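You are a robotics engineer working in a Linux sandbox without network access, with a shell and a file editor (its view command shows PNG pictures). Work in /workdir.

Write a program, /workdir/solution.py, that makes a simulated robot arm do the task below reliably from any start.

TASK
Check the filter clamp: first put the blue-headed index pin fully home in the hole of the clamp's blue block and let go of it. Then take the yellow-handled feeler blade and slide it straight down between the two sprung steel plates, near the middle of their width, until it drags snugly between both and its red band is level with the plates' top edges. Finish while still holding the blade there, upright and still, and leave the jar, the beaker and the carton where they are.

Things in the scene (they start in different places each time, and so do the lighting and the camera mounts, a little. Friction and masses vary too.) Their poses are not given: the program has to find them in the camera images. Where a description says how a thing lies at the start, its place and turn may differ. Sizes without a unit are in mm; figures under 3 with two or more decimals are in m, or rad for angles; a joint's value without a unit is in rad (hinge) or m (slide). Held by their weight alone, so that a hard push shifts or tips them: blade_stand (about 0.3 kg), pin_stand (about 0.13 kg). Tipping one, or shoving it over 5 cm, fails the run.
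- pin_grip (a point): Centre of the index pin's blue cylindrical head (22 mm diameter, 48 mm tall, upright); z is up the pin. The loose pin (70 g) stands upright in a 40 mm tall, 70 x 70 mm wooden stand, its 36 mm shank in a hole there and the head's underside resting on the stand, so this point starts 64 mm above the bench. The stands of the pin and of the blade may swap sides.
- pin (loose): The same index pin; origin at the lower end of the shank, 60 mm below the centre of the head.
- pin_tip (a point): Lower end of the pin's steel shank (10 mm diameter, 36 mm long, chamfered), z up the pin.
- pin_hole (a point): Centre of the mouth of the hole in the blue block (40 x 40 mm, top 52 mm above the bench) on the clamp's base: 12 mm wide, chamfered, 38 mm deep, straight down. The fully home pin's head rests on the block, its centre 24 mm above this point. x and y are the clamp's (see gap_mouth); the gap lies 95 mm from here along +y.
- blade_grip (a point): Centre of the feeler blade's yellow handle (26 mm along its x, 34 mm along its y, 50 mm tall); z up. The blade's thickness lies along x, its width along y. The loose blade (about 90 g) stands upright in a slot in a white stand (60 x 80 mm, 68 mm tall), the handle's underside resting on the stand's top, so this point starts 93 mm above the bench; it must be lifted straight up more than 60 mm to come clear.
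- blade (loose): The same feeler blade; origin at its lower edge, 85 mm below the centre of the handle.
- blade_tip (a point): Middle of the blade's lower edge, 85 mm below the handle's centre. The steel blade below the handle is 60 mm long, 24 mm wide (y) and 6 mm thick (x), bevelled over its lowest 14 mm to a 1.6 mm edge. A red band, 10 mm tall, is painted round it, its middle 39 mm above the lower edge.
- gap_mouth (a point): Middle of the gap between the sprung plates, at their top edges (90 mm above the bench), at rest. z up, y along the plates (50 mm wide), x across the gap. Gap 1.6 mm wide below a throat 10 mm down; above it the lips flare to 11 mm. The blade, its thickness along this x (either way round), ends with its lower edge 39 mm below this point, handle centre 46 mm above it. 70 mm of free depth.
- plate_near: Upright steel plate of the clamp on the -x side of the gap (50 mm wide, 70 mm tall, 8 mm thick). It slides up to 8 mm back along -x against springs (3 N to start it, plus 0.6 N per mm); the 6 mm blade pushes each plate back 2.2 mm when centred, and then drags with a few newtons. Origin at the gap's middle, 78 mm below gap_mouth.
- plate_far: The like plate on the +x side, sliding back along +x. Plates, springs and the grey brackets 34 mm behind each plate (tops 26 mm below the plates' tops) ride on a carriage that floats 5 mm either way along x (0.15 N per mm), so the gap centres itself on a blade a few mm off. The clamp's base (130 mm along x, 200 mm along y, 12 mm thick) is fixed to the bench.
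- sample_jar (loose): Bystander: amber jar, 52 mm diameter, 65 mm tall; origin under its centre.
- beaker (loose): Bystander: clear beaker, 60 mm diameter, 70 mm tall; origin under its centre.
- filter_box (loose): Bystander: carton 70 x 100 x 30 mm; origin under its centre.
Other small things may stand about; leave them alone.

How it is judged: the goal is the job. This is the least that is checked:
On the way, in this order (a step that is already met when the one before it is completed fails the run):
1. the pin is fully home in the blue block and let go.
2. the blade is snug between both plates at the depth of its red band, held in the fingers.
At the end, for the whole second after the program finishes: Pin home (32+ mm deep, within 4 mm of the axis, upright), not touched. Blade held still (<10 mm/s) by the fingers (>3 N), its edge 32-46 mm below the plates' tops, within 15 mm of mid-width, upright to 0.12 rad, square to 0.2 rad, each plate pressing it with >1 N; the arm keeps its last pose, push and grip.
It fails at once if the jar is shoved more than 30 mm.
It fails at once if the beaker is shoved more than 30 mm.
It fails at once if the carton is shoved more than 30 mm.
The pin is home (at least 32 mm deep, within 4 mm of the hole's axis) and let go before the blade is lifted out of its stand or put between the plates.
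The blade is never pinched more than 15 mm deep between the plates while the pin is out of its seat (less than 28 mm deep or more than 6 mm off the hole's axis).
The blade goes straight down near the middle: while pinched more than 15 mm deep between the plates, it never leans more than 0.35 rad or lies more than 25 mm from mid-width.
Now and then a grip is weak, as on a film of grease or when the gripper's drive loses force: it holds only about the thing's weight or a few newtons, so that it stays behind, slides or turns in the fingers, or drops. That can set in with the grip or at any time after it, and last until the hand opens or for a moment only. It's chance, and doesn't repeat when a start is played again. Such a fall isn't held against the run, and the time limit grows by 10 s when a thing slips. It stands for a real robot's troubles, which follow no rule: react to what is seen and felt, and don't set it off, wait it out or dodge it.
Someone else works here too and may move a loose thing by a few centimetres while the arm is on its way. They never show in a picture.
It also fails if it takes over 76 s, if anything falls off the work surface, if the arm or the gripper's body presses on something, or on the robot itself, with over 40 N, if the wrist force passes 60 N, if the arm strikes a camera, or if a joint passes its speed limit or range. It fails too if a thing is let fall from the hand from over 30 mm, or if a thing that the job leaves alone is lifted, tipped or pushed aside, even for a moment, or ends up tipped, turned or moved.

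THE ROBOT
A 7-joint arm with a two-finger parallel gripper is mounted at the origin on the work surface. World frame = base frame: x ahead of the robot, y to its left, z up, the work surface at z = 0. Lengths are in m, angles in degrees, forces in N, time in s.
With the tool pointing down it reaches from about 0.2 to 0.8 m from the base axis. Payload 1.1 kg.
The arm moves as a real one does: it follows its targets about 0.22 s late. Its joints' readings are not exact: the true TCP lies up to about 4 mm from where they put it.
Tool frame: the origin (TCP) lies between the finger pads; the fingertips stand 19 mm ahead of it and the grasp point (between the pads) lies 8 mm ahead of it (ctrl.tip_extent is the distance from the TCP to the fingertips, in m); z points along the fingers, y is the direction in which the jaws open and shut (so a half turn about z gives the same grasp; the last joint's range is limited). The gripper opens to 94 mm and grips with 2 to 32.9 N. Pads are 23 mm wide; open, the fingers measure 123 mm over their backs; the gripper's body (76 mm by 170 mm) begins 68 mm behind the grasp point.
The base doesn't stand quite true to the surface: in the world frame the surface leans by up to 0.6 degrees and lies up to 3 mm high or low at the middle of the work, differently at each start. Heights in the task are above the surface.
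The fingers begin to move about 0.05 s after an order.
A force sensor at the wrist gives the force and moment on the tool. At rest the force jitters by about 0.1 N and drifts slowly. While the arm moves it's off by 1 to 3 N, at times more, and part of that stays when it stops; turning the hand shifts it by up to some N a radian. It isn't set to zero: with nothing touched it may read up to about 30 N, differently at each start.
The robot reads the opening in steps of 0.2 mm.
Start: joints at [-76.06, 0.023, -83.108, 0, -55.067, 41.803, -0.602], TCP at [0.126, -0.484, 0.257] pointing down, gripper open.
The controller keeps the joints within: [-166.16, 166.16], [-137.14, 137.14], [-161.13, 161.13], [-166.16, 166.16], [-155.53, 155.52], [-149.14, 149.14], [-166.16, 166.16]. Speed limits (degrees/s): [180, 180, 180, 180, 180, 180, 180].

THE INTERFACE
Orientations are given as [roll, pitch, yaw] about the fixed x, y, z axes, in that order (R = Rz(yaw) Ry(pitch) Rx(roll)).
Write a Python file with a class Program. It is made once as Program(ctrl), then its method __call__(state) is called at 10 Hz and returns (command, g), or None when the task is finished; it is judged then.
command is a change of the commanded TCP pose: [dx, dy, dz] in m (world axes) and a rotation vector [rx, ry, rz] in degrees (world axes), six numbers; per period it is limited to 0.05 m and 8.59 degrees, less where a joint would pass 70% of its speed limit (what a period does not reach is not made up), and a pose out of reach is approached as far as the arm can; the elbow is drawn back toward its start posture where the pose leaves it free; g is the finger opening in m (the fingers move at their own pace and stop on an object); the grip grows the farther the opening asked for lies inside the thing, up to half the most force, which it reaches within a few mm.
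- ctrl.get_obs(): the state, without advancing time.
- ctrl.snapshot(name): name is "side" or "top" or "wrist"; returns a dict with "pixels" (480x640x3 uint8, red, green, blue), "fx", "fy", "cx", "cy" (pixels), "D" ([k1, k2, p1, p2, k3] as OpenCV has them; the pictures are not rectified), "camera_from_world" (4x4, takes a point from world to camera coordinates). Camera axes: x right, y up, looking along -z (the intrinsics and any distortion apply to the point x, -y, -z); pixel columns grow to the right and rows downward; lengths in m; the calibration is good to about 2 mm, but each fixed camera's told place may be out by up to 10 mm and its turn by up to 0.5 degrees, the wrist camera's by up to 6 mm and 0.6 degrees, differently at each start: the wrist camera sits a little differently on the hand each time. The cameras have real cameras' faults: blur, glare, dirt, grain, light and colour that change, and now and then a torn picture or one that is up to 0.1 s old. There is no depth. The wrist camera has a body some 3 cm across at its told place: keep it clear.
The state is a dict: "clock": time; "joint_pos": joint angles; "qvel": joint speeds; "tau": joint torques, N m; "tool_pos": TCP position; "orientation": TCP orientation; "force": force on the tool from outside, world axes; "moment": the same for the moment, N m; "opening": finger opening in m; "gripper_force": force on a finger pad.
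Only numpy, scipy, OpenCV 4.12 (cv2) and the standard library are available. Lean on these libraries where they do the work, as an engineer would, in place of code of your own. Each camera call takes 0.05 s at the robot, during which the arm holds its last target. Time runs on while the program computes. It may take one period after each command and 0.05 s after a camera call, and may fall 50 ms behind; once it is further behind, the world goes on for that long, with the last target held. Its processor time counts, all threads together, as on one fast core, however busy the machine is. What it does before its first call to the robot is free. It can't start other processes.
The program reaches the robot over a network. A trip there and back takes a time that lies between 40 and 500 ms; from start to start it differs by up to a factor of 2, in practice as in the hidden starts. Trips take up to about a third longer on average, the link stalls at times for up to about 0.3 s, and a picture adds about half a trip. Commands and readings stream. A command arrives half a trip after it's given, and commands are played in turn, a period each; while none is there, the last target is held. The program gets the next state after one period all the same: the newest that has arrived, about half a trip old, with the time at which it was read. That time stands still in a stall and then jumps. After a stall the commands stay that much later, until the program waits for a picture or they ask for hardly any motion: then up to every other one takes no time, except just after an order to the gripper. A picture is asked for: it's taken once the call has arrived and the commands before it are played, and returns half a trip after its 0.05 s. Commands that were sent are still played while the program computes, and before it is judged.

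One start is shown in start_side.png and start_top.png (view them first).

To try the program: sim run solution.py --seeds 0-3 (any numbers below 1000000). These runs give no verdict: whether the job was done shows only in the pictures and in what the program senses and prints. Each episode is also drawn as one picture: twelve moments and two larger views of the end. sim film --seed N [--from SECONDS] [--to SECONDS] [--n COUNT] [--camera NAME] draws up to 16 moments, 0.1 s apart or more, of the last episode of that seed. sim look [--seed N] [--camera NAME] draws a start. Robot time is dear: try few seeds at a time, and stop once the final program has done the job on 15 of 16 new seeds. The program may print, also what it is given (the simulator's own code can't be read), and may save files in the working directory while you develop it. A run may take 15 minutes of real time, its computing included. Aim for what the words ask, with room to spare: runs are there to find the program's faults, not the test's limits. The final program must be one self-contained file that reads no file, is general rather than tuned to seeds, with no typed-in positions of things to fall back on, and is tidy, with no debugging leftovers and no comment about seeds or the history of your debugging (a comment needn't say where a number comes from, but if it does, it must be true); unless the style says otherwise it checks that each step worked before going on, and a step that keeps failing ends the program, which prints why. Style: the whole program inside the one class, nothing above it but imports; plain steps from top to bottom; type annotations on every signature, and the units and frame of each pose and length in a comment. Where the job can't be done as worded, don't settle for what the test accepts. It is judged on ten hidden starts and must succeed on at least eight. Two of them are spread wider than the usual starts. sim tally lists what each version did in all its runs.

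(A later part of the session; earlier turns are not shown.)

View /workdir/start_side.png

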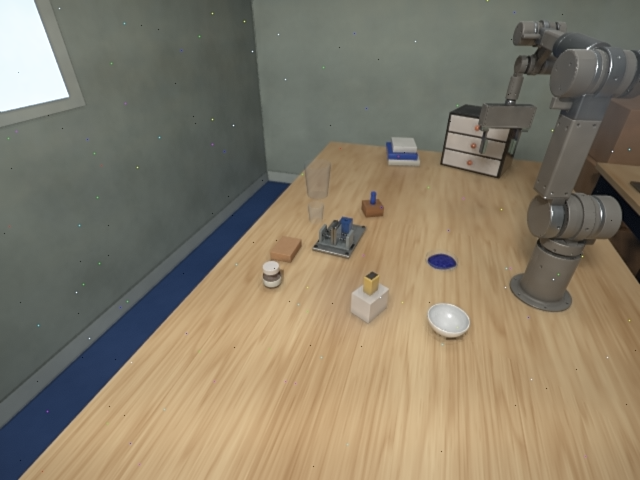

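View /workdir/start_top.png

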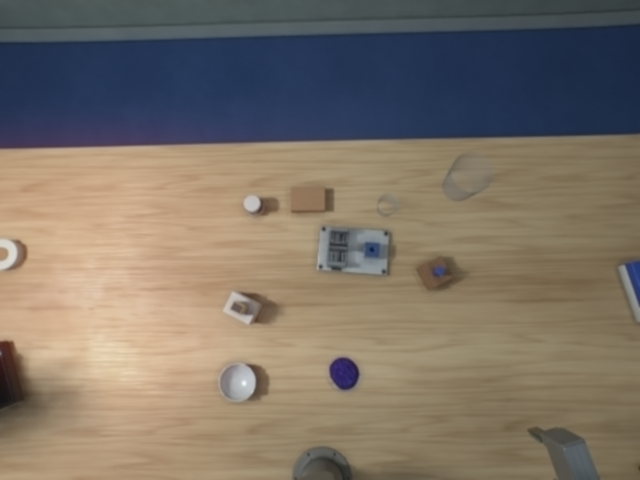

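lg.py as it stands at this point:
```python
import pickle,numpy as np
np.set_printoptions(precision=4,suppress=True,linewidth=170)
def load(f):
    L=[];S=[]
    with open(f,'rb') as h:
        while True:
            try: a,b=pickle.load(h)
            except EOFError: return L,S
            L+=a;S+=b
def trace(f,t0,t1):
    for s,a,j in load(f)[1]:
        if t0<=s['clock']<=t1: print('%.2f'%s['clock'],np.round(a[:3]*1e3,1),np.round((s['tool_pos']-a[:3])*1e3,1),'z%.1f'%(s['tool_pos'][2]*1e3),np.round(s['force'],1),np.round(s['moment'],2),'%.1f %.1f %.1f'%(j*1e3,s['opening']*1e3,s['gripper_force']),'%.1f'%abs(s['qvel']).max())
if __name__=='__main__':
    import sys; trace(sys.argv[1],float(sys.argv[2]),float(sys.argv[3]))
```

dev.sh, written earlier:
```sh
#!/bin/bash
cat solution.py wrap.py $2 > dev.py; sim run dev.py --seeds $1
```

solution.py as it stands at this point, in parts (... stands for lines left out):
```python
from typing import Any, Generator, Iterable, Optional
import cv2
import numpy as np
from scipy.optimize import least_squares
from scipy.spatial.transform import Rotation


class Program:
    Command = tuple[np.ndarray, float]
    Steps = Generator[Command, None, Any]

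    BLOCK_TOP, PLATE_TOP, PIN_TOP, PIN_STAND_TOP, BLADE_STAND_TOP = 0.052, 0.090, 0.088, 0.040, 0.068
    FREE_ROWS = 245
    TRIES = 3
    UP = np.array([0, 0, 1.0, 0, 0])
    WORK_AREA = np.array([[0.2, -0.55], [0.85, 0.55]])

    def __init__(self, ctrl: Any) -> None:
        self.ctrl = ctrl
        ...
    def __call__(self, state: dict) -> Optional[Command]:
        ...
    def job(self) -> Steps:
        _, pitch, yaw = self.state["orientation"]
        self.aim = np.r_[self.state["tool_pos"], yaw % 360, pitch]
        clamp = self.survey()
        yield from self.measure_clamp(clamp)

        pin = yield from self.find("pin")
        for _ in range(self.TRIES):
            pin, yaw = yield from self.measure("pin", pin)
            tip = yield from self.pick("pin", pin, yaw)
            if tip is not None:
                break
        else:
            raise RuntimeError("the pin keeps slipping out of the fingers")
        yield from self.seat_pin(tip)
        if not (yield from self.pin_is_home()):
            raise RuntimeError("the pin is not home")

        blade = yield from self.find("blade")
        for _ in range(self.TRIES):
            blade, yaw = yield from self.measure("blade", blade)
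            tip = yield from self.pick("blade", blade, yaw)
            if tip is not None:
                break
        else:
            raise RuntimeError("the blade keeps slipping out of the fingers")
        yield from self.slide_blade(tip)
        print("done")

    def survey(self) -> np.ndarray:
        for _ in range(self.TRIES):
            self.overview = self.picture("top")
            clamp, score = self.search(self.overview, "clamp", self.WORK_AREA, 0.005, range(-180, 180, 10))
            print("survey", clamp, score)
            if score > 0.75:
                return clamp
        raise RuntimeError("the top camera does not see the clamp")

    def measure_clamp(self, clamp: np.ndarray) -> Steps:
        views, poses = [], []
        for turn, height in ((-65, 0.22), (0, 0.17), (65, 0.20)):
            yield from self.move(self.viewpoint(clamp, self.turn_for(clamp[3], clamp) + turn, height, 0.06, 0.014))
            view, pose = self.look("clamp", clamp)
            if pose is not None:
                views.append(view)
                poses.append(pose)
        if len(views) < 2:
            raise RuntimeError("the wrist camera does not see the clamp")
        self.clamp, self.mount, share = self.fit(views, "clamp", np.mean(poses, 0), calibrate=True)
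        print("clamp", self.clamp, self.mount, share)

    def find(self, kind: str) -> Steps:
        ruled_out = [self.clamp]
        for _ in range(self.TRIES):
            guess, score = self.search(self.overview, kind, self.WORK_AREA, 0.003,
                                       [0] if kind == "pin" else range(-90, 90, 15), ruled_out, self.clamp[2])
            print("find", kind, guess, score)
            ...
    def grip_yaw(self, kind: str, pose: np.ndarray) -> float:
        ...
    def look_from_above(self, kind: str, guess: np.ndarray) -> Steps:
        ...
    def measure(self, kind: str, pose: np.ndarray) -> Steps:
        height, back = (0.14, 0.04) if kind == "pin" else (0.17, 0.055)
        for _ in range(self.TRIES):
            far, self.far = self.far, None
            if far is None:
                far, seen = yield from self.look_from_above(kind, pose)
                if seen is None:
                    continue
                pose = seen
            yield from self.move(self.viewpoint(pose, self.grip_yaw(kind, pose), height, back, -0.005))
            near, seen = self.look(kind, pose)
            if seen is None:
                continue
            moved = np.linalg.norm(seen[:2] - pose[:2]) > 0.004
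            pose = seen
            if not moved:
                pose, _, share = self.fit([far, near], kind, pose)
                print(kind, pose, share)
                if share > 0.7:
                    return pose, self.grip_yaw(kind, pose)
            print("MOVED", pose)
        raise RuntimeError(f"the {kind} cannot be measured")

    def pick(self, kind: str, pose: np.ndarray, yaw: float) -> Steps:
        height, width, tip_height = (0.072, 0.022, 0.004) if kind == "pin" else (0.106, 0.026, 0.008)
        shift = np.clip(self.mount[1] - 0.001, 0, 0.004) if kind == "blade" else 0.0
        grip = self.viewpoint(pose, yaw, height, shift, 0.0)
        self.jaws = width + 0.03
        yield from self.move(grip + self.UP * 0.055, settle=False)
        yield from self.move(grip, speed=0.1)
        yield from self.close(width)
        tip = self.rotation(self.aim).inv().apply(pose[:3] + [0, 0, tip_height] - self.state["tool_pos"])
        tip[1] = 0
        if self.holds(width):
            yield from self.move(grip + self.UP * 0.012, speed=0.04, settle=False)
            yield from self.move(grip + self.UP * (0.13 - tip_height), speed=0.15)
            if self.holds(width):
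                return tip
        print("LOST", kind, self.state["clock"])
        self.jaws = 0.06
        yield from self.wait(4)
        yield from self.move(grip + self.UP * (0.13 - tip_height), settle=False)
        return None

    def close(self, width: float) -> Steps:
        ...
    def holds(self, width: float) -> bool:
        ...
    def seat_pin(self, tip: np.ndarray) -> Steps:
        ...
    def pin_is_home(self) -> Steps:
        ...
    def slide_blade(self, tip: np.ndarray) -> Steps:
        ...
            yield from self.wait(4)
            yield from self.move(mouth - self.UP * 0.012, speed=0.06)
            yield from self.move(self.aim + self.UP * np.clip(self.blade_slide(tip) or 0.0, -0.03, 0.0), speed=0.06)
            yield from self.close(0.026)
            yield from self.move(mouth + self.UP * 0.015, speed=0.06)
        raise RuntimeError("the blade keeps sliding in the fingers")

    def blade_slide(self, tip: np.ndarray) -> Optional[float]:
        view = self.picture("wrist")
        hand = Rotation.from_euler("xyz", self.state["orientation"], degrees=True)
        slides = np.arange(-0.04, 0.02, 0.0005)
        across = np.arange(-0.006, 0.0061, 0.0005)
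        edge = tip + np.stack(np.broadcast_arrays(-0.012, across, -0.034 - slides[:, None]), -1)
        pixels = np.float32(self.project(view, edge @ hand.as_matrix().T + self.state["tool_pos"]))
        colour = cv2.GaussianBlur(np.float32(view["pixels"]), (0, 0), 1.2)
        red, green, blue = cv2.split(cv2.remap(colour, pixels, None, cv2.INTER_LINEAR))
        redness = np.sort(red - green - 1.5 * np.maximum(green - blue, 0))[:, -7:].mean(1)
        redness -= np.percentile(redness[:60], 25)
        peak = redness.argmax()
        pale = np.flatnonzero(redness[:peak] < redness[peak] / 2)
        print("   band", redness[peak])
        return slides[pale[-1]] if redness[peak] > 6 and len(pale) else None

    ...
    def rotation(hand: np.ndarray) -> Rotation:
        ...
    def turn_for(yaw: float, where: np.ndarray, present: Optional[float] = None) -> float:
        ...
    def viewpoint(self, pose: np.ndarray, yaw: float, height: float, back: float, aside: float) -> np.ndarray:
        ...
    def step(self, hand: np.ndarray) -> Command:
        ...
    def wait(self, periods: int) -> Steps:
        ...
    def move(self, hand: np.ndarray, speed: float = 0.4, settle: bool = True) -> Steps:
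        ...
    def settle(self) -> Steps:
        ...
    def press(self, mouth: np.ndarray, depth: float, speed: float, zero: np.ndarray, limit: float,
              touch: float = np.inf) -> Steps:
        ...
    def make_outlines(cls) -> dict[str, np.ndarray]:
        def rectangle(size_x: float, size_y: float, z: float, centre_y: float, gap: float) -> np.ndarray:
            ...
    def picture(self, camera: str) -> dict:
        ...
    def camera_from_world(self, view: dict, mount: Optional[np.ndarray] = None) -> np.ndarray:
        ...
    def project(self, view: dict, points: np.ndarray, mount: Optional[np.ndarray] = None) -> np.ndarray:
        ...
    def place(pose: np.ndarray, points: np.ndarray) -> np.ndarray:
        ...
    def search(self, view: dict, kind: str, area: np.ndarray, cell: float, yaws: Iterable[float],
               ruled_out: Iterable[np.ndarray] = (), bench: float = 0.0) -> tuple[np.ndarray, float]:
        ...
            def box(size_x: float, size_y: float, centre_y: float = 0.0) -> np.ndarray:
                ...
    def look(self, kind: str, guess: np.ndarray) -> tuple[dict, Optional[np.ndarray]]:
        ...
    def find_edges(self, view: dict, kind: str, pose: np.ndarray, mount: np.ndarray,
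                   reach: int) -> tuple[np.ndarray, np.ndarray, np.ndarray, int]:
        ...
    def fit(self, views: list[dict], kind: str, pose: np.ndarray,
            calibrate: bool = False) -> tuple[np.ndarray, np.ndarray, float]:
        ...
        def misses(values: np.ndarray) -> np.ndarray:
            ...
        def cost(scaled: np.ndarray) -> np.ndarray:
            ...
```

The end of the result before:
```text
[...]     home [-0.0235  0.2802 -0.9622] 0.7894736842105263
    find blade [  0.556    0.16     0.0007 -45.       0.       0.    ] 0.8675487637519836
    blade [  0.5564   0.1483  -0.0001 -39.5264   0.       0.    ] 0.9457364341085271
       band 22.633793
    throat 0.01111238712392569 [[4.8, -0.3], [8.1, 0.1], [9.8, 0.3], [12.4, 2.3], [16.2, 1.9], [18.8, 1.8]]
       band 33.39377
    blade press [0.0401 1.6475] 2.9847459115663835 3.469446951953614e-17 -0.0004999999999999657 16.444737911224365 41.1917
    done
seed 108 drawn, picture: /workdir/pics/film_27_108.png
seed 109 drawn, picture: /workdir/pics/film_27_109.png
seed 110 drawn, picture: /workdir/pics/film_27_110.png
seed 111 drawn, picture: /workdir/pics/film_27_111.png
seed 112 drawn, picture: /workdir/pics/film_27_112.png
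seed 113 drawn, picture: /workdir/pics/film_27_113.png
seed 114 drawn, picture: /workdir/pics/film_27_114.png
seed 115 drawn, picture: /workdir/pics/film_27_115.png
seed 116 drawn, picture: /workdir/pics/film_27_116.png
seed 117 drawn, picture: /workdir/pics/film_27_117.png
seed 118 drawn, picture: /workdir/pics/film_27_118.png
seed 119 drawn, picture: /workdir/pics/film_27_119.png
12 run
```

```bash
cd /workdir; python3 lg.py d/r_184772.pkl 29.5 52 | awk 'NR%2==0'; echo; python3 lg.py d/r_185334.pkl 13 16.2| awk 'NR%2==0'; python3 - <<'E'
from lg import *; import cv2
L,S=load('d/r_184772.pkl'); W=[l for l in L if l[0]=='wrist']
cv2.imwrite('m.png',np.vstack([np.hstack([cv2.resize(l[1]['pixels'][170:320,200:380,::-1],None,fx=3,fy=3,interpolation=cv2.INTER_CUBIC) for l in w]) for w in (W[-6:-3],W[-3:])]))
E
sim film --seed 113 --from 36 --to 52 --n 16 --camera side
```

View /workdir/m.png

```text
29.61 [ 441.5 -168.4  161.8] [ 1.  51.  11.1] z173.0 [-1.8  1.  -2. ] [0.04 0.14 0.02] 56.0 54.1 0.0 5.0
29.82 [ 441.5 -168.4  152.7] [-2.5 33.9 16.3] z169.0 [-1.9  1.9 -2.6] [0.05 0.15 0.01] 56.0 55.9 0.0 16.1
30.02 [ 441.5 -168.4  134.3] [-1.4  8.  28.3] z162.6 [-1.7  0.  -2.3] [-0.01  0.13  0.02] 56.0 56.1 0.0 8.7
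30.22 [ 441.5 -168.4  116. ] [ 1.1  0.  42.3] z158.3 [-2.7  0.5 -2.3] [0.02 0.15 0.03] 56.0 56.1 0.0 4.3
30.43 [ 441.5 -168.4  106.8] [ 2.4 -1.2 37. ] z143.8 [-2.3  0.2 -1.8] [0.03 0.14 0.01] 56.0 56.1 0.0 8.8
30.61 [ 441.5 -168.4  106.8] [ 0.7 -0.7 18.7] z125.5 [-1.4  0.8 -2.7] [0.03 0.13 0.01] 56.0 56.1 0.0 7.1
30.81 [ 441.5 -168.4  106.8] [ 0.  -0.5  5.3] z112.1 [-2.2  1.2 -2. ] [0.03 0.14 0.01] 56.0 56.1 0.0 3.0
31.01 [ 441.5 -168.4  106.8] [ 0.2 -0.6  1.8] z108.6 [-2.1  0.6 -2.5] [0.02 0.12 0.02] 16.0 56.1 0.0 0.5
31.21 [ 441.5 -168.4  106.8] [ 0.3 -0.6  1.2] z108.0 [-2.2  0.6 -2.1] [0.03 0.14 0.01] 16.0 56.1 0.0 0.1
31.41 [ 441.5 -168.4  106.8] [ 0.2 -0.6  1. ] z107.8 [-2.3  0.6 -2.3] [0.02 0.13 0.01] 16.0 28.9 0.0 0.1
31.61 [ 441.5 -168.4  108.2] [ 0.2 -0.6 -0.4] z107.8 [-2.2  0.8 -1.6] [0.05 0.15 0.01] 16.0 25.9 16.5 0.2
31.81 [ 441.5 -168.4  114.8] [ 0.2 -0.6 -7.1] z107.8 [-2.3  0.6 -1.8] [0.04 0.15 0.01] 16.0 25.9 16.4 0.1
32.02 [ 441.5 -168.4  118.8] [  0.2  -0.6 -11. ] z107.8 [-2.3  0.6 -1.8] [0.04 0.15 0.02] 16.0 25.9 16.4 0.1
32.22 [ 441.5 -168.4  132.6] [ -0.7  -0.2 -24.8] z107.8 [-2.1  0.5 -1.8] [-0.02  0.06  0.02] 16.0 25.9 16.4 1.8
32.40 [ 441.5 -168.4  160.1] [ -2.1   0.3 -49.8] z110.3 [-2.4  0.6 -3.4] [0.02 0.06 0.01] 16.0 25.9 16.4 3.0
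32.62 [ 441.5 -168.4  187.6] [ -0.8  -0.2 -67.1] z120.5 [-2.1  0.9 -3.8] [0.03 0.14 0.02] 16.0 25.9 16.4 4.4
32.81 [ 441.5 -168.4  215.1] [ -0.2  -0.4 -77. ] z138.1 [-2.3  1.  -3.2] [0.03 0.15 0.02] 16.0 25.9 16.4 9.7
33.02 [ 441.5 -168.4  228.8] [  0.4  -1.  -63.3] z165.5 [-3.   0.9 -3.3] [0.03 0.14 0.01] 16.0 25.9 16.4 12.0
33.22 [ 441.5 -168.4  228.8] [  0.3  -1.  -36.2] z192.6 [-1.7  0.4 -3.3] [0.03 0.15 0.01] 16.0 25.9 16.4 13.2
33.39 [ 441.5 -168.4  228.8] [  0.5  -1.1 -14.4] z214.5 [-2.3  0.9 -2.4] [0.03 0.14 0.02] 16.0 25.9 16.4 10.4
33.62 [ 441.5 -168.4  228.8] [ 0.2 -1.  -1.5] z227.3 [-2.4  0.5 -3.4] [0.03 0.15 0.02] 16.0 25.9 16.5 2.1
33.83 [ 439.3 -133.9  228.5] [  2.  -35.4   0.4] z228.9 [-2.4  0.5 -3.2] [0.03 0.14 0.02] 16.0 25.9 16.5 0.4
34.02 [435.  -64.9 227.9] [   6.2 -104.3    1.8] z229.7 [-2.1  0.8 -3.5] [0.03 0.14 0.02] 16.0 25.9 16.4 1.8
34.22 [430.6   4.2 227.2] [  10.6 -155.2    6.3] z233.5 [-2.9  0.2 -3.2] [-0.05  0.13  0.02] 16.0 25.9 16.4 23.7
34.42 [427.   61.7 226.6] [  11.9 -157.3    6.4] z233.0 [-0.4  0.8 -2. ] [0.01 0.14 0.02] 16.0 25.9 16.4 39.4
34.62 [426.3  73.2 226.5] [  9.5 -99.2   6.1] z232.6 [-3.2  2.2 -2.7] [0.01 0.15 0.04] 16.0 25.9 16.4 44.5
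34.83 [426.3  73.2 226.5] [  5.8 -38.4   5.4] z231.9 [-0.5  0.6 -3.3] [0.07 0.15 0.04] 16.0 25.9 16.4 31.3
34.93 [426.3  73.2 226.5] [  3.7 -18.4   5.4] z231.9 [-2.4  2.  -3.7] [0.08 0.16 0.05] 16.0 25.9 16.4 17.3
35.19 [426.3  73.2 226.5] [ 0.9 -3.4  3.7] z230.2 [-2.7  0.8 -2.9] [0.01 0.15 0.05] 16.0 25.9 16.5 2.4
35.41 [426.3  73.2 226.5] [ 0.1 -1.5  2.8] z229.3 [-2.6  0.7 -3.1] [0.01 0.15 0.05] 16.0 25.9 16.4 0.5
35.62 [426.3  73.2 226.5] [-0.1 -1.   1.8] z228.4 [-2.7  0.7 -3.3] [0.   0.15 0.05] 16.0 25.9 16.5 0.9
36.10 [426.3  73.4 220.5] [ 0.  -1.   6.9] z227.5 [-2.6  0.9 -3. ] [0.01 0.14 0.05] 16.0 25.9 16.4 0.1
36.33 [426.3  73.5 214.5] [-0.4 -1.2 11.9] z226.4 [-2.5  1.3 -3. ] [0.   0.15 0.06] 16.0 25.9 16.4 1.8
36.50 [426.4  73.6 208.5] [-0.4 -0.7 14.5] z223.0 [-2.8  1.2 -3.2] [0.   0.13 0.06] 16.0 25.9 16.4 2.6
36.73 [426.4  73.6 202.5] [-0.2 -0.6 14.1] z216.7 [-2.8  0.9 -3.4] [-0.    0.14  0.05] 16.0 25.9 16.4 2.9
36.92 [426.4  73.7 196.5] [ 0.  -0.5 14.7] z211.3 [-2.5  1.1 -3.1] [0.01 0.14 0.06] 16.0 25.9 16.4 2.9
37.12 [426.4  73.7 190.5] [ 0.1 -0.4 14.9] z205.4 [-1.9  0.7 -3.1] [0.01 0.13 0.06] 16.0 25.9 16.4 2.9
37.32 [426.3  73.7 184.5] [ 0.1 -0.4 15.2] z199.7 [-2.6  0.7 -2.7] [0.01 0.14 0.06] 16.0 25.9 16.5 3.0
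37.52 [426.3  73.7 178.5] [ 0.1 -0.4 15. ] z193.5 [-2.3  0.9 -3. ] [0.   0.14 0.06] 16.0 25.9 16.4 3.0
37.73 [426.3  73.7 172.5] [ 0.1 -0.4 15. ] z187.5 [-2.8  0.3 -3.4] [0.   0.14 0.06] 16.0 25.9 16.4 3.0
37.92 [426.3  73.7 169.5] [ 0.1 -0.4 12. ] z181.5 [-2.6  0.8 -2.9] [0.   0.18 0.06] 16.0 25.9 16.4 3.0
38.12 [426.3  73.7 169.5] [ 0.5 -0.3  6.5] z176.1 [-2.4  1.  -0.4] [-0.01  0.17  0.08] 16.0 25.9 16.4 2.8
38.33 [426.3  73.7 165.5] [ 0.2 -0.4  6. ] z171.5 [-2.9  0.8 -0.2] [-0.    0.17  0.07] 16.0 25.9 16.5 0.8
38.52 [426.3  73.7 161.5] [ 0.3 -0.4  9. ] z170.5 [-2.6  0.7  0. ] [-0.01  0.18  0.06] 16.0 25.9 16.4 0.7
38.73 [426.3  73.7 157.5] [ 0.2 -0.4 10.1] z167.7 [-2.4  0.9 -0.3] [-0.01  0.17  0.07] 16.0 25.9 16.4 1.6
38.93 [426.3  73.7 153.5] [-0.1 -0.4  9.8] z163.3 [-2.3  1.  -1.2] [0.01 0.16 0.09] 16.0 25.9 16.5 2.2
39.13 [426.3  73.7 150.2] [-0.1 -0.4  9.2] z159.3 [-2.7  0.8 -1.4] [-0.    0.16  0.11] 16.0 25.9 16.5 1.7
39.32 [426.3  73.7 150.2] [ 0.  -0.4  5.7] z155.9 [-2.5  1.  -1.2] [-0.    0.16  0.12] 16.0 25.9 16.5 1.7
39.53 [426.3  73.7 150.2] [-0.  -0.4  2. ] z152.2 [-2.6  1.  -1.6] [-0.01  0.15  0.13] 16.0 25.9 16.5 0.9
39.73 [426.3  73.7 150.2] [ 0.1 -0.4  1.1] z151.2 [-2.5  0.8 -1.4] [-0.01  0.16  0.13] 16.0 25.9 16.5 0.2
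39.91 [426.3  73.7 150.2] [ 0.1 -0.4  0.9] z151.1 [-2.6  0.9 -1.5] [-0.    0.17  0.13] 36.0 25.9 16.5 0.2
40.38 [426.3  73.7 150.2] [ 0.1 -0.4  0.9] z151.1 [-2.8  0.8 -1.4] [-0.02  0.17  0.13] 36.0 25.9 16.5 0.2
40.58 [426.3  73.6 152.1] [ 0.1 -0.4 -1.1] z151.0 [-2.5  1.  -2.1] [0.01 0.14 0.06] 36.0 35.8 0.0 0.1
40.78 [426.3  73.5 161.9] [  0.1  -0.2 -10.9] z151.0 [-2.6  0.9 -2.3] [0.   0.14 0.05] 36.0 36.0 0.0 0.1
40.97 [426.3  73.3 173.7] [  0.1  -0.1 -22.6] z151.0 [-2.5  0.8 -2.3] [-0.    0.14  0.06] 36.0 36.0 0.0 0.2
41.20 [426.3  73.2 179.5] [ -2.   -0.3 -25.7] z153.9 [-2.5  0.7 -2.3] [0.01 0.14 0.06] 36.0 36.0 0.0 5.7
41.39 [426.3  73.2 179.5] [ -0.4  -0.1 -12. ] z167.5 [-2.8  0.4 -1.9] [0.   0.15 0.05] 36.0 36.0 0.0 5.8
41.58 [426.3  73.2 179.5] [ 0.2  0.  -2.7] z176.9 [-2.5  0.9 -2.4] [0.   0.15 0.06] 36.0 36.0 0.0 2.5
42.08 [426.3  73.2 179.5] [ 0.  -0.4  0.7] z180.2 [-2.6  0.7 -2.5] [-0.    0.15  0.06] 36.0 36.0 0.0 0.1
42.24 [426.3  73.2 179.5] [ 0.1 -0.4  0.8] z180.3 [-2.5  0.7 -2.4] [0.   0.15 0.05] 36.0 36.0 0.0 0.1
42.48 [426.3  73.2 179.5] [ 0.1 -0.4  0.8] z180.4 [-2.5  0.8 -2.5] [-0.    0.15  0.05] 36.0 36.0 0.0 0.1
42.65 [426.3  73.2 179.5] [ 0.1 -0.4  0.8] z180.4 [-2.5  0.7 -2.3] [0.   0.16 0.06] 16.0 36.0 0.0 0.1
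42.87 [426.3  73.2 179.5] [ 0.  -0.4  0.8] z180.4 [-2.5  1.  -2.7] [0.01 0.09 0.07] 16.0 25.5 16.5 0.3
43.08 [426.3  73.2 181.3] [ 0.  -0.4 -1. ] z180.4 [-2.4  0.9 -2.6] [0.01 0.12 0.06] 16.0 25.5 16.4 0.1
43.27 [426.3  73.2 190.3] [  0.   -0.4 -10. ] z180.4 [-2.5  1.  -2.6] [0.01 0.12 0.06] 16.0 25.5 16.4 0.1
43.47 [426.3  73.2 201.1] [ -0.4  -0.5 -20.2] z180.9 [-2.9  0.7 -5.1] [0.02 0.09 0.06] 16.0 25.5 16.4 1.9
43.66 [426.3  73.2 206.5] [ -0.3  -0.5 -19. ] z187.5 [-2.9  0.5 -4.8] [0.01 0.12 0.05] 16.0 25.5 16.4 4.7
43.85 [426.3  73.2 206.5] [ 0.1 -0.4 -9.1] z197.4 [-2.2  1.2 -3.8] [0.   0.19 0.06] 16.0 25.5 16.4 5.3
44.08 [426.3  73.2 206.5] [ 0.4 -0.4 -0.8] z205.7 [-2.7  0.7 -3.6] [-0.    0.19  0.05] 16.0 25.5 16.4 1.8
44.53 [426.3  73.3 200.5] [ 0.2 -1.2  6.7] z207.3 [-2.5  1.1 -3.5] [0.09 0.16 0.07] 16.0 25.5 16.4 0.1
44.74 [426.2  73.5 194.5] [ 0.2 -1.3 12.7] z207.3 [-2.5  1.2 -3.6] [0.08 0.17 0.07] 16.0 25.5 16.4 0.1
44.94 [426.1  73.6 188.5] [ 1.5 -0.9 18.5] z207.0 [-2.6  0.7 -0.7] [0.   0.16 0.07] 16.0 25.5 16.5 3.4
44.98 [425.9  73.7 182.5] [ 1.7 -1.  23.8] z206.4 [-3.   1.  -0.5] [0.   0.14 0.07] 16.0 25.5 16.5 3.0
45.33 [425.8  73.8 178.5] [ 0.9 -1.2 17.7] z196.2 [-2.5  1.  -0.3] [-0.01  0.19  0.06] 16.0 25.5 16.5 1.5
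45.53 [425.8  73.9 177.2] [ 0.4 -1.4 12.5] z189.7 [-2.4  1.2 -1.9] [-0.    0.16  0.09] 16.0 25.5 16.5 3.0
45.74 [425.8  73.9 177.2] [ 0.3 -1.4  6.5] z183.7 [-2.6  0.9 -1.6] [0.   0.11 0.1 ] 16.0 25.5 16.5 2.4
45.93 [425.8  73.9 177.2] [ 0.3 -1.4  2.6] z179.8 [-2.6  0.8 -1.5] [-0.    0.09  0.1 ] 16.0 25.5 16.4 1.5
46.14 [425.8  73.9 177.2] [ 0.2 -1.4  1.1] z178.3 [-2.7  0.8 -1.5] [0.   0.09 0.11] 16.0 25.5 16.4 0.3
46.63 [425.8  73.9 177.2] [ 0.  -0.6  0.7] z177.9 [-2.4  0.4 -1.9] [-0.15  0.08  0.08] 36.0 25.5 16.4 0.2
46.83 [425.8  73.9 177.2] [-0.1 -0.4  0.6] z177.8 [-2.5  0.7 -2.4] [-0.    0.14  0.05] 36.0 34.6 0.0 0.2
47.01 [426.1  73.4 178.7] [-0.4  0.  -1. ] z177.7 [-2.5  1.  -2.4] [0.01 0.15 0.06] 36.0 36.0 0.0 0.1
47.23 [426.3  73.2 179.5] [-0.6  0.2 -1.8] z177.7 [-2.6  0.9 -2.4] [0.   0.14 0.05] 36.0 36.0 0.0 0.1
47.44 [426.3  73.2 179.5] [-0.6  0.2 -1.8] z177.7 [-2.6  0.8 -2.4] [-0.    0.15  0.05] 36.0 36.0 0.0 0.1
47.64 [426.3  73.2 179.5] [-1.2  0.1 -1.8] z177.7 [-2.5  0.7 -2.4] [-0.    0.14  0.05] 36.0 36.0 0.0 0.5
47.83 [426.3  73.2 179.5] [-0.9  0.2 -1.1] z178.5 [-3.   0.8 -2.2] [-0.    0.14  0.06] 36.0 36.0 0.0 1.4
48.30 [426.3  73.2 179.5] [0.3 0.4 0.7] z180.2 [-2.5  0.9 -2.4] [-0.    0.15  0.06] 36.0 36.0 0.0 0.1
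48.51 [426.3  73.2 179.5] [0.4 0.4 0.7] z180.3 [-2.6  0.9 -2.5] [-0.    0.15  0.06] 36.0 36.0 0.0 0.1
48.70 [426.3  73.2 179.5] [-0.   0.3  0.7] z180.2 [-2.5  0.7 -2.5] [-0.    0.15  0.05] 36.0 36.0 0.0 0.2
48.89 [426.3  73.2 179.5] [-0.   0.1  0.7] z180.2 [-2.7  0.8 -2.6] [0.01 0.16 0.06] 16.0 36.0 0.0 0.8
49.11 [426.3  73.2 179.5] [-0.  -0.6  0.7] z180.2 [-3.1  1.  -1.4] [-0.    0.12  0.05] 16.0 22.3 0.5 0.8
49.30 [426.3  73.2 181.3] [-0.1 -0.6 -1.1] z180.2 [-2.4  1.  -1.4] [0.   0.16 0.06] 16.0 16.1 0.5 0.1
49.51 [426.3  73.2 190.3] [ -0.1  -0.6 -10.1] z180.2 [-2.4  1.  -1.4] [0.   0.16 0.06] 16.0 16.1 0.6 0.1
49.70 [426.3  73.2 201.1] [ -0.1  -0.6 -19.8] z181.3 [-2.3  0.8 -2.4] [0.   0.15 0.06] 16.0 16.1 0.0 2.0
49.89 [426.3  73.2 206.5] [ -0.2  -0.6 -20.4] z186.2 [-2.1  1.2 -2.6] [0.   0.15 0.06] 16.0 16.1 0.0 4.3
49.98 [426.3  73.2 206.5] [ -0.2  -0.6 -16.7] z189.9 [-2.4  0.6 -2.8] [0.01 0.16 0.05] 16.0 16.1 0.0 4.9
50.30 [426.3  73.2 206.5] [ 0.3 -0.6 -1.5] z205.0 [-2.4  1.1 -2.3] [-0.    0.16  0.07] 16.0 16.1 0.0 1.8

13.18 [619.8 189.4  72.1] [ 0.3 -0.4  1.5] z73.6 [-2.   7.7 -3. ] [-0.23 -0.03  0.06] 12.0 52.1 0.0 0.2
13.38 [619.8 189.4  72.1] [ 0.3 -0.3  1.1] z73.2 [-2.1  7.6 -3.1] [-0.23 -0.02  0.06] 12.0 42.4 0.0 0.3
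13.57 [619.8 189.4  72.1] [ 0.3 -0.3  1. ] z73.1 [-2.2  7.8 -2.6] [-0.24 -0.02  0.06] 12.0 20.5 16.4 0.1
13.76 [619.8 189.4  76.1] [ 0.3 -0.3 -3. ] z73.1 [-2.2  7.6 -2.7] [-0.23 -0.02  0.06] 12.0 20.5 16.4 0.1
13.98 [619.8 189.4  82.8] [ 0.5 -0.3 -9.6] z73.1 [-2.3  7.6 -2.5] [-0.24  0.02  0.07] 12.0 20.5 16.4 0.1
14.18 [619.8 189.4  88.9] [  0.5  -0.3 -15.7] z73.1 [-2.5  7.5 -2.4] [-0.24  0.02  0.07] 12.0 20.5 16.4 0.1
14.38 [619.8 189.4 112.6] [ -2.2  -1.1 -39.4] z73.2 [-1.7  8.1 -4.3] [-0.2  -0.12  0.07] 12.0 20.5 16.4 3.5
14.57 [619.8 189.4 141.1] [ -2.6  -1.2 -61.9] z79.2 [-2.   7.6 -4.8] [-0.23 -0.03  0.07] 12.0 20.5 16.4 3.4
14.78 [619.8 189.4 169.6] [ -1.   -0.7 -72.4] z97.2 [-2.4  8.7 -4.7] [-0.26  0.02  0.07] 12.0 20.5 16.4 7.3
14.97 [619.8 189.4 193.4] [  0.4  -0.3 -70.2] z123.1 [-1.2  7.9 -4.4] [-0.23 -0.02  0.07] 12.0 20.5 16.4 10.1
15.18 [619.8 189.4 198.1] [  0.4  -0.3 -44.5] z153.6 [-3.   8.4 -3.3] [-0.24 -0.02  0.07] 12.0 20.5 16.4 10.9
15.36 [619.8 189.4 198.1] [  0.6  -0.3 -20.6] z177.5 [-3.   7.9 -3.6] [-0.23 -0.02  0.07] 12.0 20.5 16.4 10.3
15.57 [619.8 189.4 198.1] [ 0.6 -0.3 -3. ] z195.1 [-2.3  7.8 -3.3] [-0.23 -0.03  0.06] 12.0 20.7 6.5 3.5
15.78 [619.8 189.4 198.1] [ 0.1 -0.4  0. ] z198.1 [-2.1  7.6 -3.2] [-0.24 -0.02  0.07] 60.0 12.7 0.0 0.7
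15.98 [619.8 189.4 198.1] [-0.1 -0.5  0.5] z198.6 [-2.1  7.8 -3.1] [-0.24 -0.03  0.08] 60.0 12.1 0.0 0.4
16.18 [619.8 189.4 198.1] [-0.2 -0.5  0.7] z198.8 [-2.1  7.7 -3.3] [-0.24 -0.02  0.07] 60.0 31.0 0.0 0.1
picture: /workdir/pics/part_0_113.png
```

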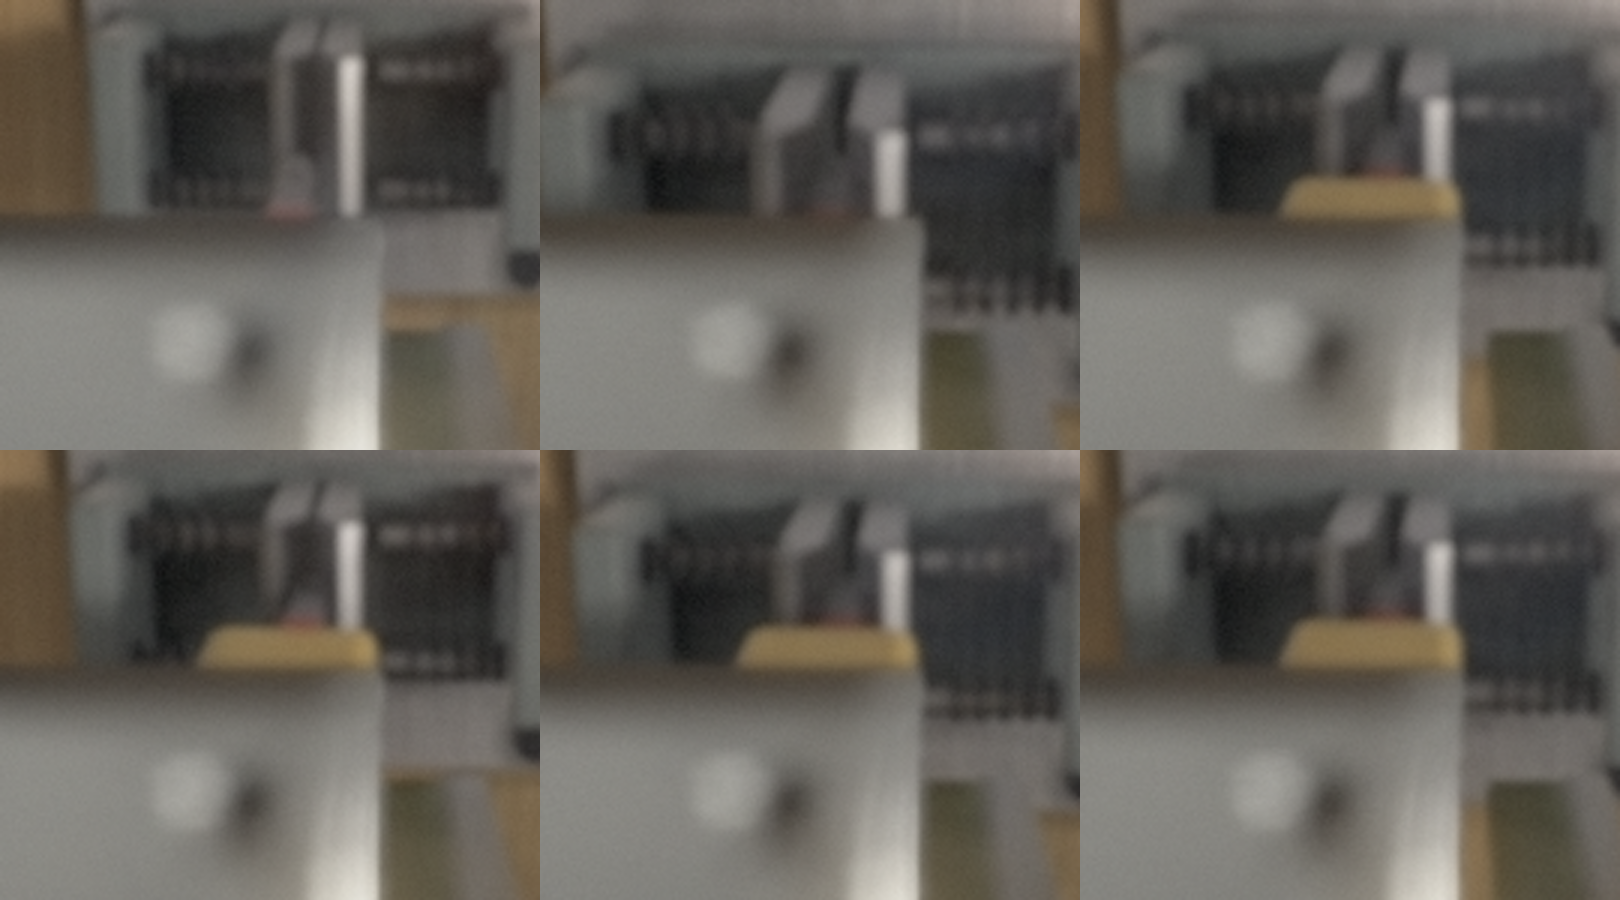

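```bash
cd /workdir; cat > t4.py <<'E'
from lg import *; import cv2,glob
for f in sorted(glob.glob('d/r_*')):
    L,S=load(f); W=[l[1]['pixels'] for l in L if l[0]=='wrist']
    def rise(p):
        c=cv2.GaussianBlur(np.float32(p[215:330,150:290]),(0,0),1.)+8; b=np.log(c[...,2]/c[...,0]); return (b[4:]-b[:-4]).mean(1)
    R=[rise(p) for p in W[:5]]
    rows=[217+r.argmax() for r in R]; m=np.median(R[:3],0); 
    T=[(s['tool_pos'][2]*1e3,s['force'][2]) for s,a,j in S if s['clock']<41.9 and j==0.016 or abs(j-.016)<1e-6]
    T=np.array(T); 
    if f.endswith('184772.pkl'): T=T[:84]
    k=len(T)-1
    while T[k,0]<T[-1,0]+45: k-=1
    T=T[k:]; F=T[:,1]-np.median(T[:4,1]); d=T[:,0]-T[-1,0]
    g=np.arange(36,-1,-3)
    print(f[4:10],rows,217+m.argmax(),np.round(np.interp(-g,-d,F),1))
E
python3 t4.py
```

```text
178850 [np.int64(262), np.int64(263), np.int64(264), np.int64(263), np.int64(262)] 264 [-0.2 -0.2  0.4  2.4  2.7  3.   3.3  3.3  1.7  1.9  2.1  1.9  1.9]
178851 [np.int64(276), np.int64(275), np.int64(273), np.int64(275), np.int64(275)] 274 [0.3 0.4 2.2 2.2 2.5 2.6 2.7 1.7 1.3 1.2 1.2 1.6 1.4]
178852 [np.int64(261), np.int64(262), np.int64(264), np.int64(263), np.int64(262)] 264 [-0.3  1.1  2.4  2.7  2.8  3.1  3.   2.1  2.   1.9  1.7  1.8  1.8]
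181515 [np.int64(250), np.int64(252), np.int64(253), np.int64(252), np.int64(251)] 252 [ 0.2  0.3 -0.2  2.2  2.6  2.6  2.8  2.8  1.4  1.4  1.6  1.4  1.5]
181516 [np.int64(296), np.int64(296), np.int64(293), np.int64(296), np.int64(296)] 295 [-0.   0.2  0.1  2.   2.1  2.1  2.7  3.1  1.3  1.6  1.3  1.5  1.2]
181517 [np.int64(302), np.int64(304), np.int64(305), np.int64(304), np.int64(304)] 302 [-0.1 -0.2  0.2  1.6  2.6  2.5  2.6  3.   2.   2.   1.7  1.8  1.9]
181521 [np.int64(308), np.int64(310), np.int64(308), np.int64(309), np.int64(309)] 309 [-0.2 -0.2 -0.   1.5  2.3  2.5  2.7  3.   1.4  1.3  2.   1.7  1.9]
182113 [np.int64(306), np.int64(307), np.int64(308), np.int64(307), np.int64(307)] 308 [-0.3 -0.5 -0.1  2.3  2.3  2.   2.9  2.9  1.5  1.7  1.5  1.4  1.4]
182130 [np.int64(277), np.int64(274), np.int64(276), np.int64(275), np.int64(275)] 276 [-0.1  0.2  0.4  2.6  2.5  2.6  2.9  3.   1.6  1.1  1.5  1.3  1.6]
182152 [np.int64(284), np.int64(284), np.int64(282), np.int64(284), np.int64(284)] 284 [-0.1  0.1  0.5  2.2  2.3  2.5  2.8  3.1  1.7  1.7  1.5  1.8  1.7]
182378 [np.int64(278), np.int64(281), np.int64(279), np.int64(281), np.int64(280)] 279 [0.1 0.1 0.2 1.9 2.1 2.3 2.6 2.  1.1 1.3 1.6 1.6 1.4]
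184199 [np.int64(298), np.int64(300), np.int64(299), np.int64(301), np.int64(301)] 299 [-0.2 -0.6  0.1  2.1  2.1  2.1  2.4  3.8  0.7  1.   0.9  0.9  1.2]
184200 [np.int64(314), np.int64(316), np.int64(317), np.int64(315), np.int64(315)] 317 [ 0.  -0.2  0.7  2.3  2.6  2.8  2.8  2.4  2.   1.5  1.4  1.9  1.6]
184206 [np.int64(270), np.int64(275), np.int64(275), np.int64(275), np.int64(275)] 275 [ 0.1  0.  -0.3  1.7  2.2  2.4  2.4  2.5  1.3  1.   1.2  1.   1.3]
184207 [np.int64(301), np.int64(299), np.int64(301), np.int64(299), np.int64(299)] 301 [-0.2  0.1  0.7  2.3  2.3  2.6  2.4  1.7  1.1  1.   1.1  1.3  1.2]
184749 [np.int64(280), np.int64(277), np.int64(278), np.int64(256), np.int64(278)] 278 [-0.3 -0.2  0.1  2.4  2.2  2.2  2.4  1.2  0.8  1.3  1.   1.   1.1]
184772 [np.int64(243), np.int64(260), np.int64(255), np.int64(245), np.int64(245)] 246 [-0.2 -0.2  0.3  2.5  2.8  2.8  3.3  4.   2.1  1.7  1.5  1.7  1.5]
184778 [np.int64(287), np.int64(287), np.int64(288), np.int64(287), np.int64(287)] 288 [-0.1  0.1  0.5  2.2  2.8  2.8  2.6  2.7  1.8  1.6  1.5  1.8  1.4]
184817 [np.int64(252), np.int64(252), np.int64(254), np.int64(253), np.int64(253)] 253 [-0.1  0.5  0.3  2.2  2.2  2.7  3.   3.4  1.5  1.5  1.5  1.7  1.7]
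185330 [np.int64(248), np.int64(247), np.int64(245), np.int64(247), np.int64(247)] 246 [-0.1  0.   0.2  1.9  2.   2.6  2.7  3.6  1.3  1.5  1.2  1.5  1.4]
185334 [np.int64(251), np.int64(254), np.int64(254), np.int64(253), np.int64(252)] 254 [0.5 0.7 0.6 2.3 2.3 2.6 2.8 2.9 1.4 1.3 1.5 1.4 1.4]
185348 [np.int64(265), np.int64(266), np.int64(265), np.int64(266), np.int64(266)] 265 [ 0.  -0.2  1.1  2.1  2.4  2.5  2.7  1.4  1.2  1.3  1.5  1.5  1.8]
185557 [np.int64(323), np.int64(325), np.int64(325), np.int64(325), np.int64(325)] 325 [-0.4 -0.2  0.4  2.   1.7  1.8  2.8  1.8  0.9  1.3  1.3  1.5  1.5]
```

```bash
cd /workdir; python3 - <<'E'
s=open('solution.py').read()
a=s.index('        for _ in range(self.TRIES):\n            if not self.holds(0.026)'); b=s.index('    def blade_slide')
s=s[:a]+'''        for _ in range(self.TRIES):
            if not self.holds(0.026):
                raise RuntimeError("the blade was dropped")
            before = self.blade_slide(tip)
            zero = self.state["force"]
            felt = yield from self.press(mouth, 0.022, 0.03, zero, 15.0, 1.3)
            throat = felt[-4:-2, 0].mean() if min(felt[-3:, 1]) > 1.3 else 0.01
            felt = np.vstack([felt[-3:], (yield from self.press(mouth, throat + 0.030, 0.02, zero, 15.0))])
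            if felt[-1, 1] > 15.0:
                raise RuntimeError("the blade is blocked")
            after = self.blade_slide(tip)
            wedging, drag = np.median(felt[felt[:, 0] < throat + 0.014, 1]), np.median(felt[-4:, 1])
            slid = 0.0 if before is None else 0.019 if after is None else after - before
            print("blade press", throat, wedging, drag, before, after, self.state["gripper_force"], self.state["clock"])
            if abs(slid) < 0.0045 and 0.4 < drag < 0.95 * wedging and self.state["gripper_force"] > 10:
                return
            print("REGRIP")
            self.jaws = 0.036
            yield from self.wait(4)
            yield from self.move(mouth - self.UP * (0.039 - np.clip(slid, 0, 0.019)), speed=0.06)
            yield from self.close(0.026)
            yield from self.move(mouth + self.UP * 0.025, speed=0.08)
        raise RuntimeError("the blade keeps sliding in the fingers")

'''+s[b:]
s=s.replace("slides = np.arange(-0.04, 0.02, 0.0005)","slides = np.arange(-0.06, 0.02, 0.0005)")
s=s.replace('''shift = np.clip(self.mount[1] - 0.001, 0, 0.004) if kind == "blade" else 0.0''','''shift = self.band_shift if kind == "blade" else 0.0''')
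s=s.replace('''        print("clamp", self.clamp, self.mount, share)
''','''        print("clamp", self.clamp, self.mount, share)
        strips = np.log(np.float32([view["pixels"][215:340, 150:290] for view in views]).mean(2) + 8)
        blueness = strips[..., 2] - strips[..., 0]
        cover_row = 217 + np.median(blueness[:, 4:] - blueness[:, :-4], 0).argmax()
        band = self.state["tool_pos"] + self.rotation(self.aim).apply([-0.012, 0, 0.064])
        self.band_shift = np.clip((self.project(views[-1], band)[1] + 14 - cover_row) / 2200, 0, 0.0055)
        print("cover", cover_row, self.project(views[-1], band), self.band_shift)
''')
s=s.replace("FREE_ROWS = 245","FREE_ROWS = 238").replace("(0.17, 0.055)","(0.17, 0.06)").replace("if share > 0.7:\n                    return pose, self","if share > 0.55:\n                    return pose, self")
open('solution.py','w').write(s)
E
cat > h_stall.py <<'E'
_P1=Program
class Program(_P1):
    phase=0
    def __call__(s,st):
        r=super().__call__(st)
        if r is None: return r
        if s.phase==0 and abs(r[1]-.016)<1e-6 and np.linalg.norm(s.aim[:2]-s.place(s.clamp,np.array([0,.095,0]))[:2])<.012 and st['tool_pos'][2]<s.clamp[2]+.181: s.phase=1; print('HOOK',st['clock'])
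        if s.phase==1:
            if r[1]>.02: s.phase=2
            else: return r[0],.0266
        return r
E
cat > h_drop.py <<'E'
_P1=Program
class Program(_P1):
    phase=0
    def __call__(s,st):
        r=super().__call__(st)
        if r is None: return r
        if s.phase==0 and abs(r[1]-.012)<1e-6 and st['tool_pos'][2]>.17 and np.linalg.norm(s.aim[:2]-s.clamp[:2])<.2: s.phase=1; print('HOOK',st['clock'])
        if 1<=s.phase<5: s.phase+=1; return r[0],.03
        return r
E
./dev.sh 113 h_stall.py | grep -v look; ./dev.sh 111 h_drop.py | grep -v look
```

```text
seed 113: ran (49.63 s, 0.19 s of it while the program computed)
  peaks (forces smoothed over 0.04 s; joint_speed as a share of its limit): {'wrist_N': 9.37, 'joint_speed': 0.68}
  printed:
    survey [ 0.44 -0.02  0.    0.    0.    0.  ] 0.9663344621658325
    LOG d/r_187150.pkl
    clamp [ 0.4314 -0.0228  0.0017  3.2764  0.2277  0.4973] [ 0.0013  0.0035  0.0037 -0.0331 -0.5331 -0.1536] 1.0
    cover 246 [295.5082 244.5972] 0.0055
    find pin [0.429  0.246  0.0017 0.     0.     0.    ] 0.9249852895736694
    pin [ 0.4188  0.2432 -0.      0.      0.      0.    ] 1.0
    pin press [0.0389 5.3565] [-3.0666 -0.5004  9.6641] 22.5917
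    home [ 0.5204  0.4968 -1.9627] 0.75
    find blade [ 0.451  -0.164   0.0017  0.      0.      0.    ] 0.8451986908912659
    blade [ 0.4412 -0.171   0.0008 -6.6268  0.      0.    ] 0.9931972789115646
       band 24.416079
    HOOK 37.925
       band 1.1925302
    blade press 0.01 0.7778441712073467 0.6594280774859256 -0.003999999999999948 None 0.008655319106765091 40.2333
    REGRIP
       band 25.807798
       band 18.49797
    blade press 0.015314527545874576 2.7311740387403245 2.036928907560798 0.0020000000000000573 0.0020000000000000573 16.412172317504883 47.9667
    done
seed 113 drawn, picture: /workdir/pics/film_28_113.png
1 run
seed 111: ran (55.18 s, 0.07 s of it while the program computed)
  peaks (forces smoothed over 0.04 s; joint_speed as a share of its limit): {'wrist_N': 12.56, 'joint_speed': 0.52}
  printed:
    survey [ 0.6237 -0.1792  0.     10.      0.      0.    ] 0.976345956325531
    LOG d/r_188001.pkl
    clamp [ 0.6181 -0.1685  0.0009  5.6191 -0.197  -0.4027] [ 0.0025 -0.0032  0.0004  0.1232 -0.0091  0.0165] 1.0
    cover 299 [295.6639 257.2731] 0.0
    find pin [ 0.453  -0.291   0.0009  0.      0.      0.    ] 0.9105011224746704
    pin [ 0.4542 -0.2812  0.0015  0.      0.      0.    ] 1.0
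    HOOK 14.525
    LOST pin 14.925
    pin [ 0.4525 -0.2807  0.0015  0.      0.      0.    ] 0.9772727272727273
    pin press [0.0357 6.4711] [-2.7897  1.0125 12.9341] 29.4417
    home [ 1.0949 -0.9173 -1.2958] 0.7368421052631579
    find blade [ 0.463   0.286   0.0009 30.      0.      0.    ] 0.8292823433876038
    blade [ 0.4625  0.2968  0.0027 25.4348  0.      0.    ] 1.0
    LOST blade 40.0917
    blade [ 0.4613  0.2962  0.0028 25.8899  0.      0.    ] 0.9941860465116279
       band 67.78839
       band 60.50461
    blade press 0.00601823102372212 2.1499104974104446 1.5974383762196853 -0.005499999999999949 -0.002999999999999947 16.431224048137665 53.5583
    done
seed 111 drawn, picture: /workdir/pics/film_29_111.png
1 run
```

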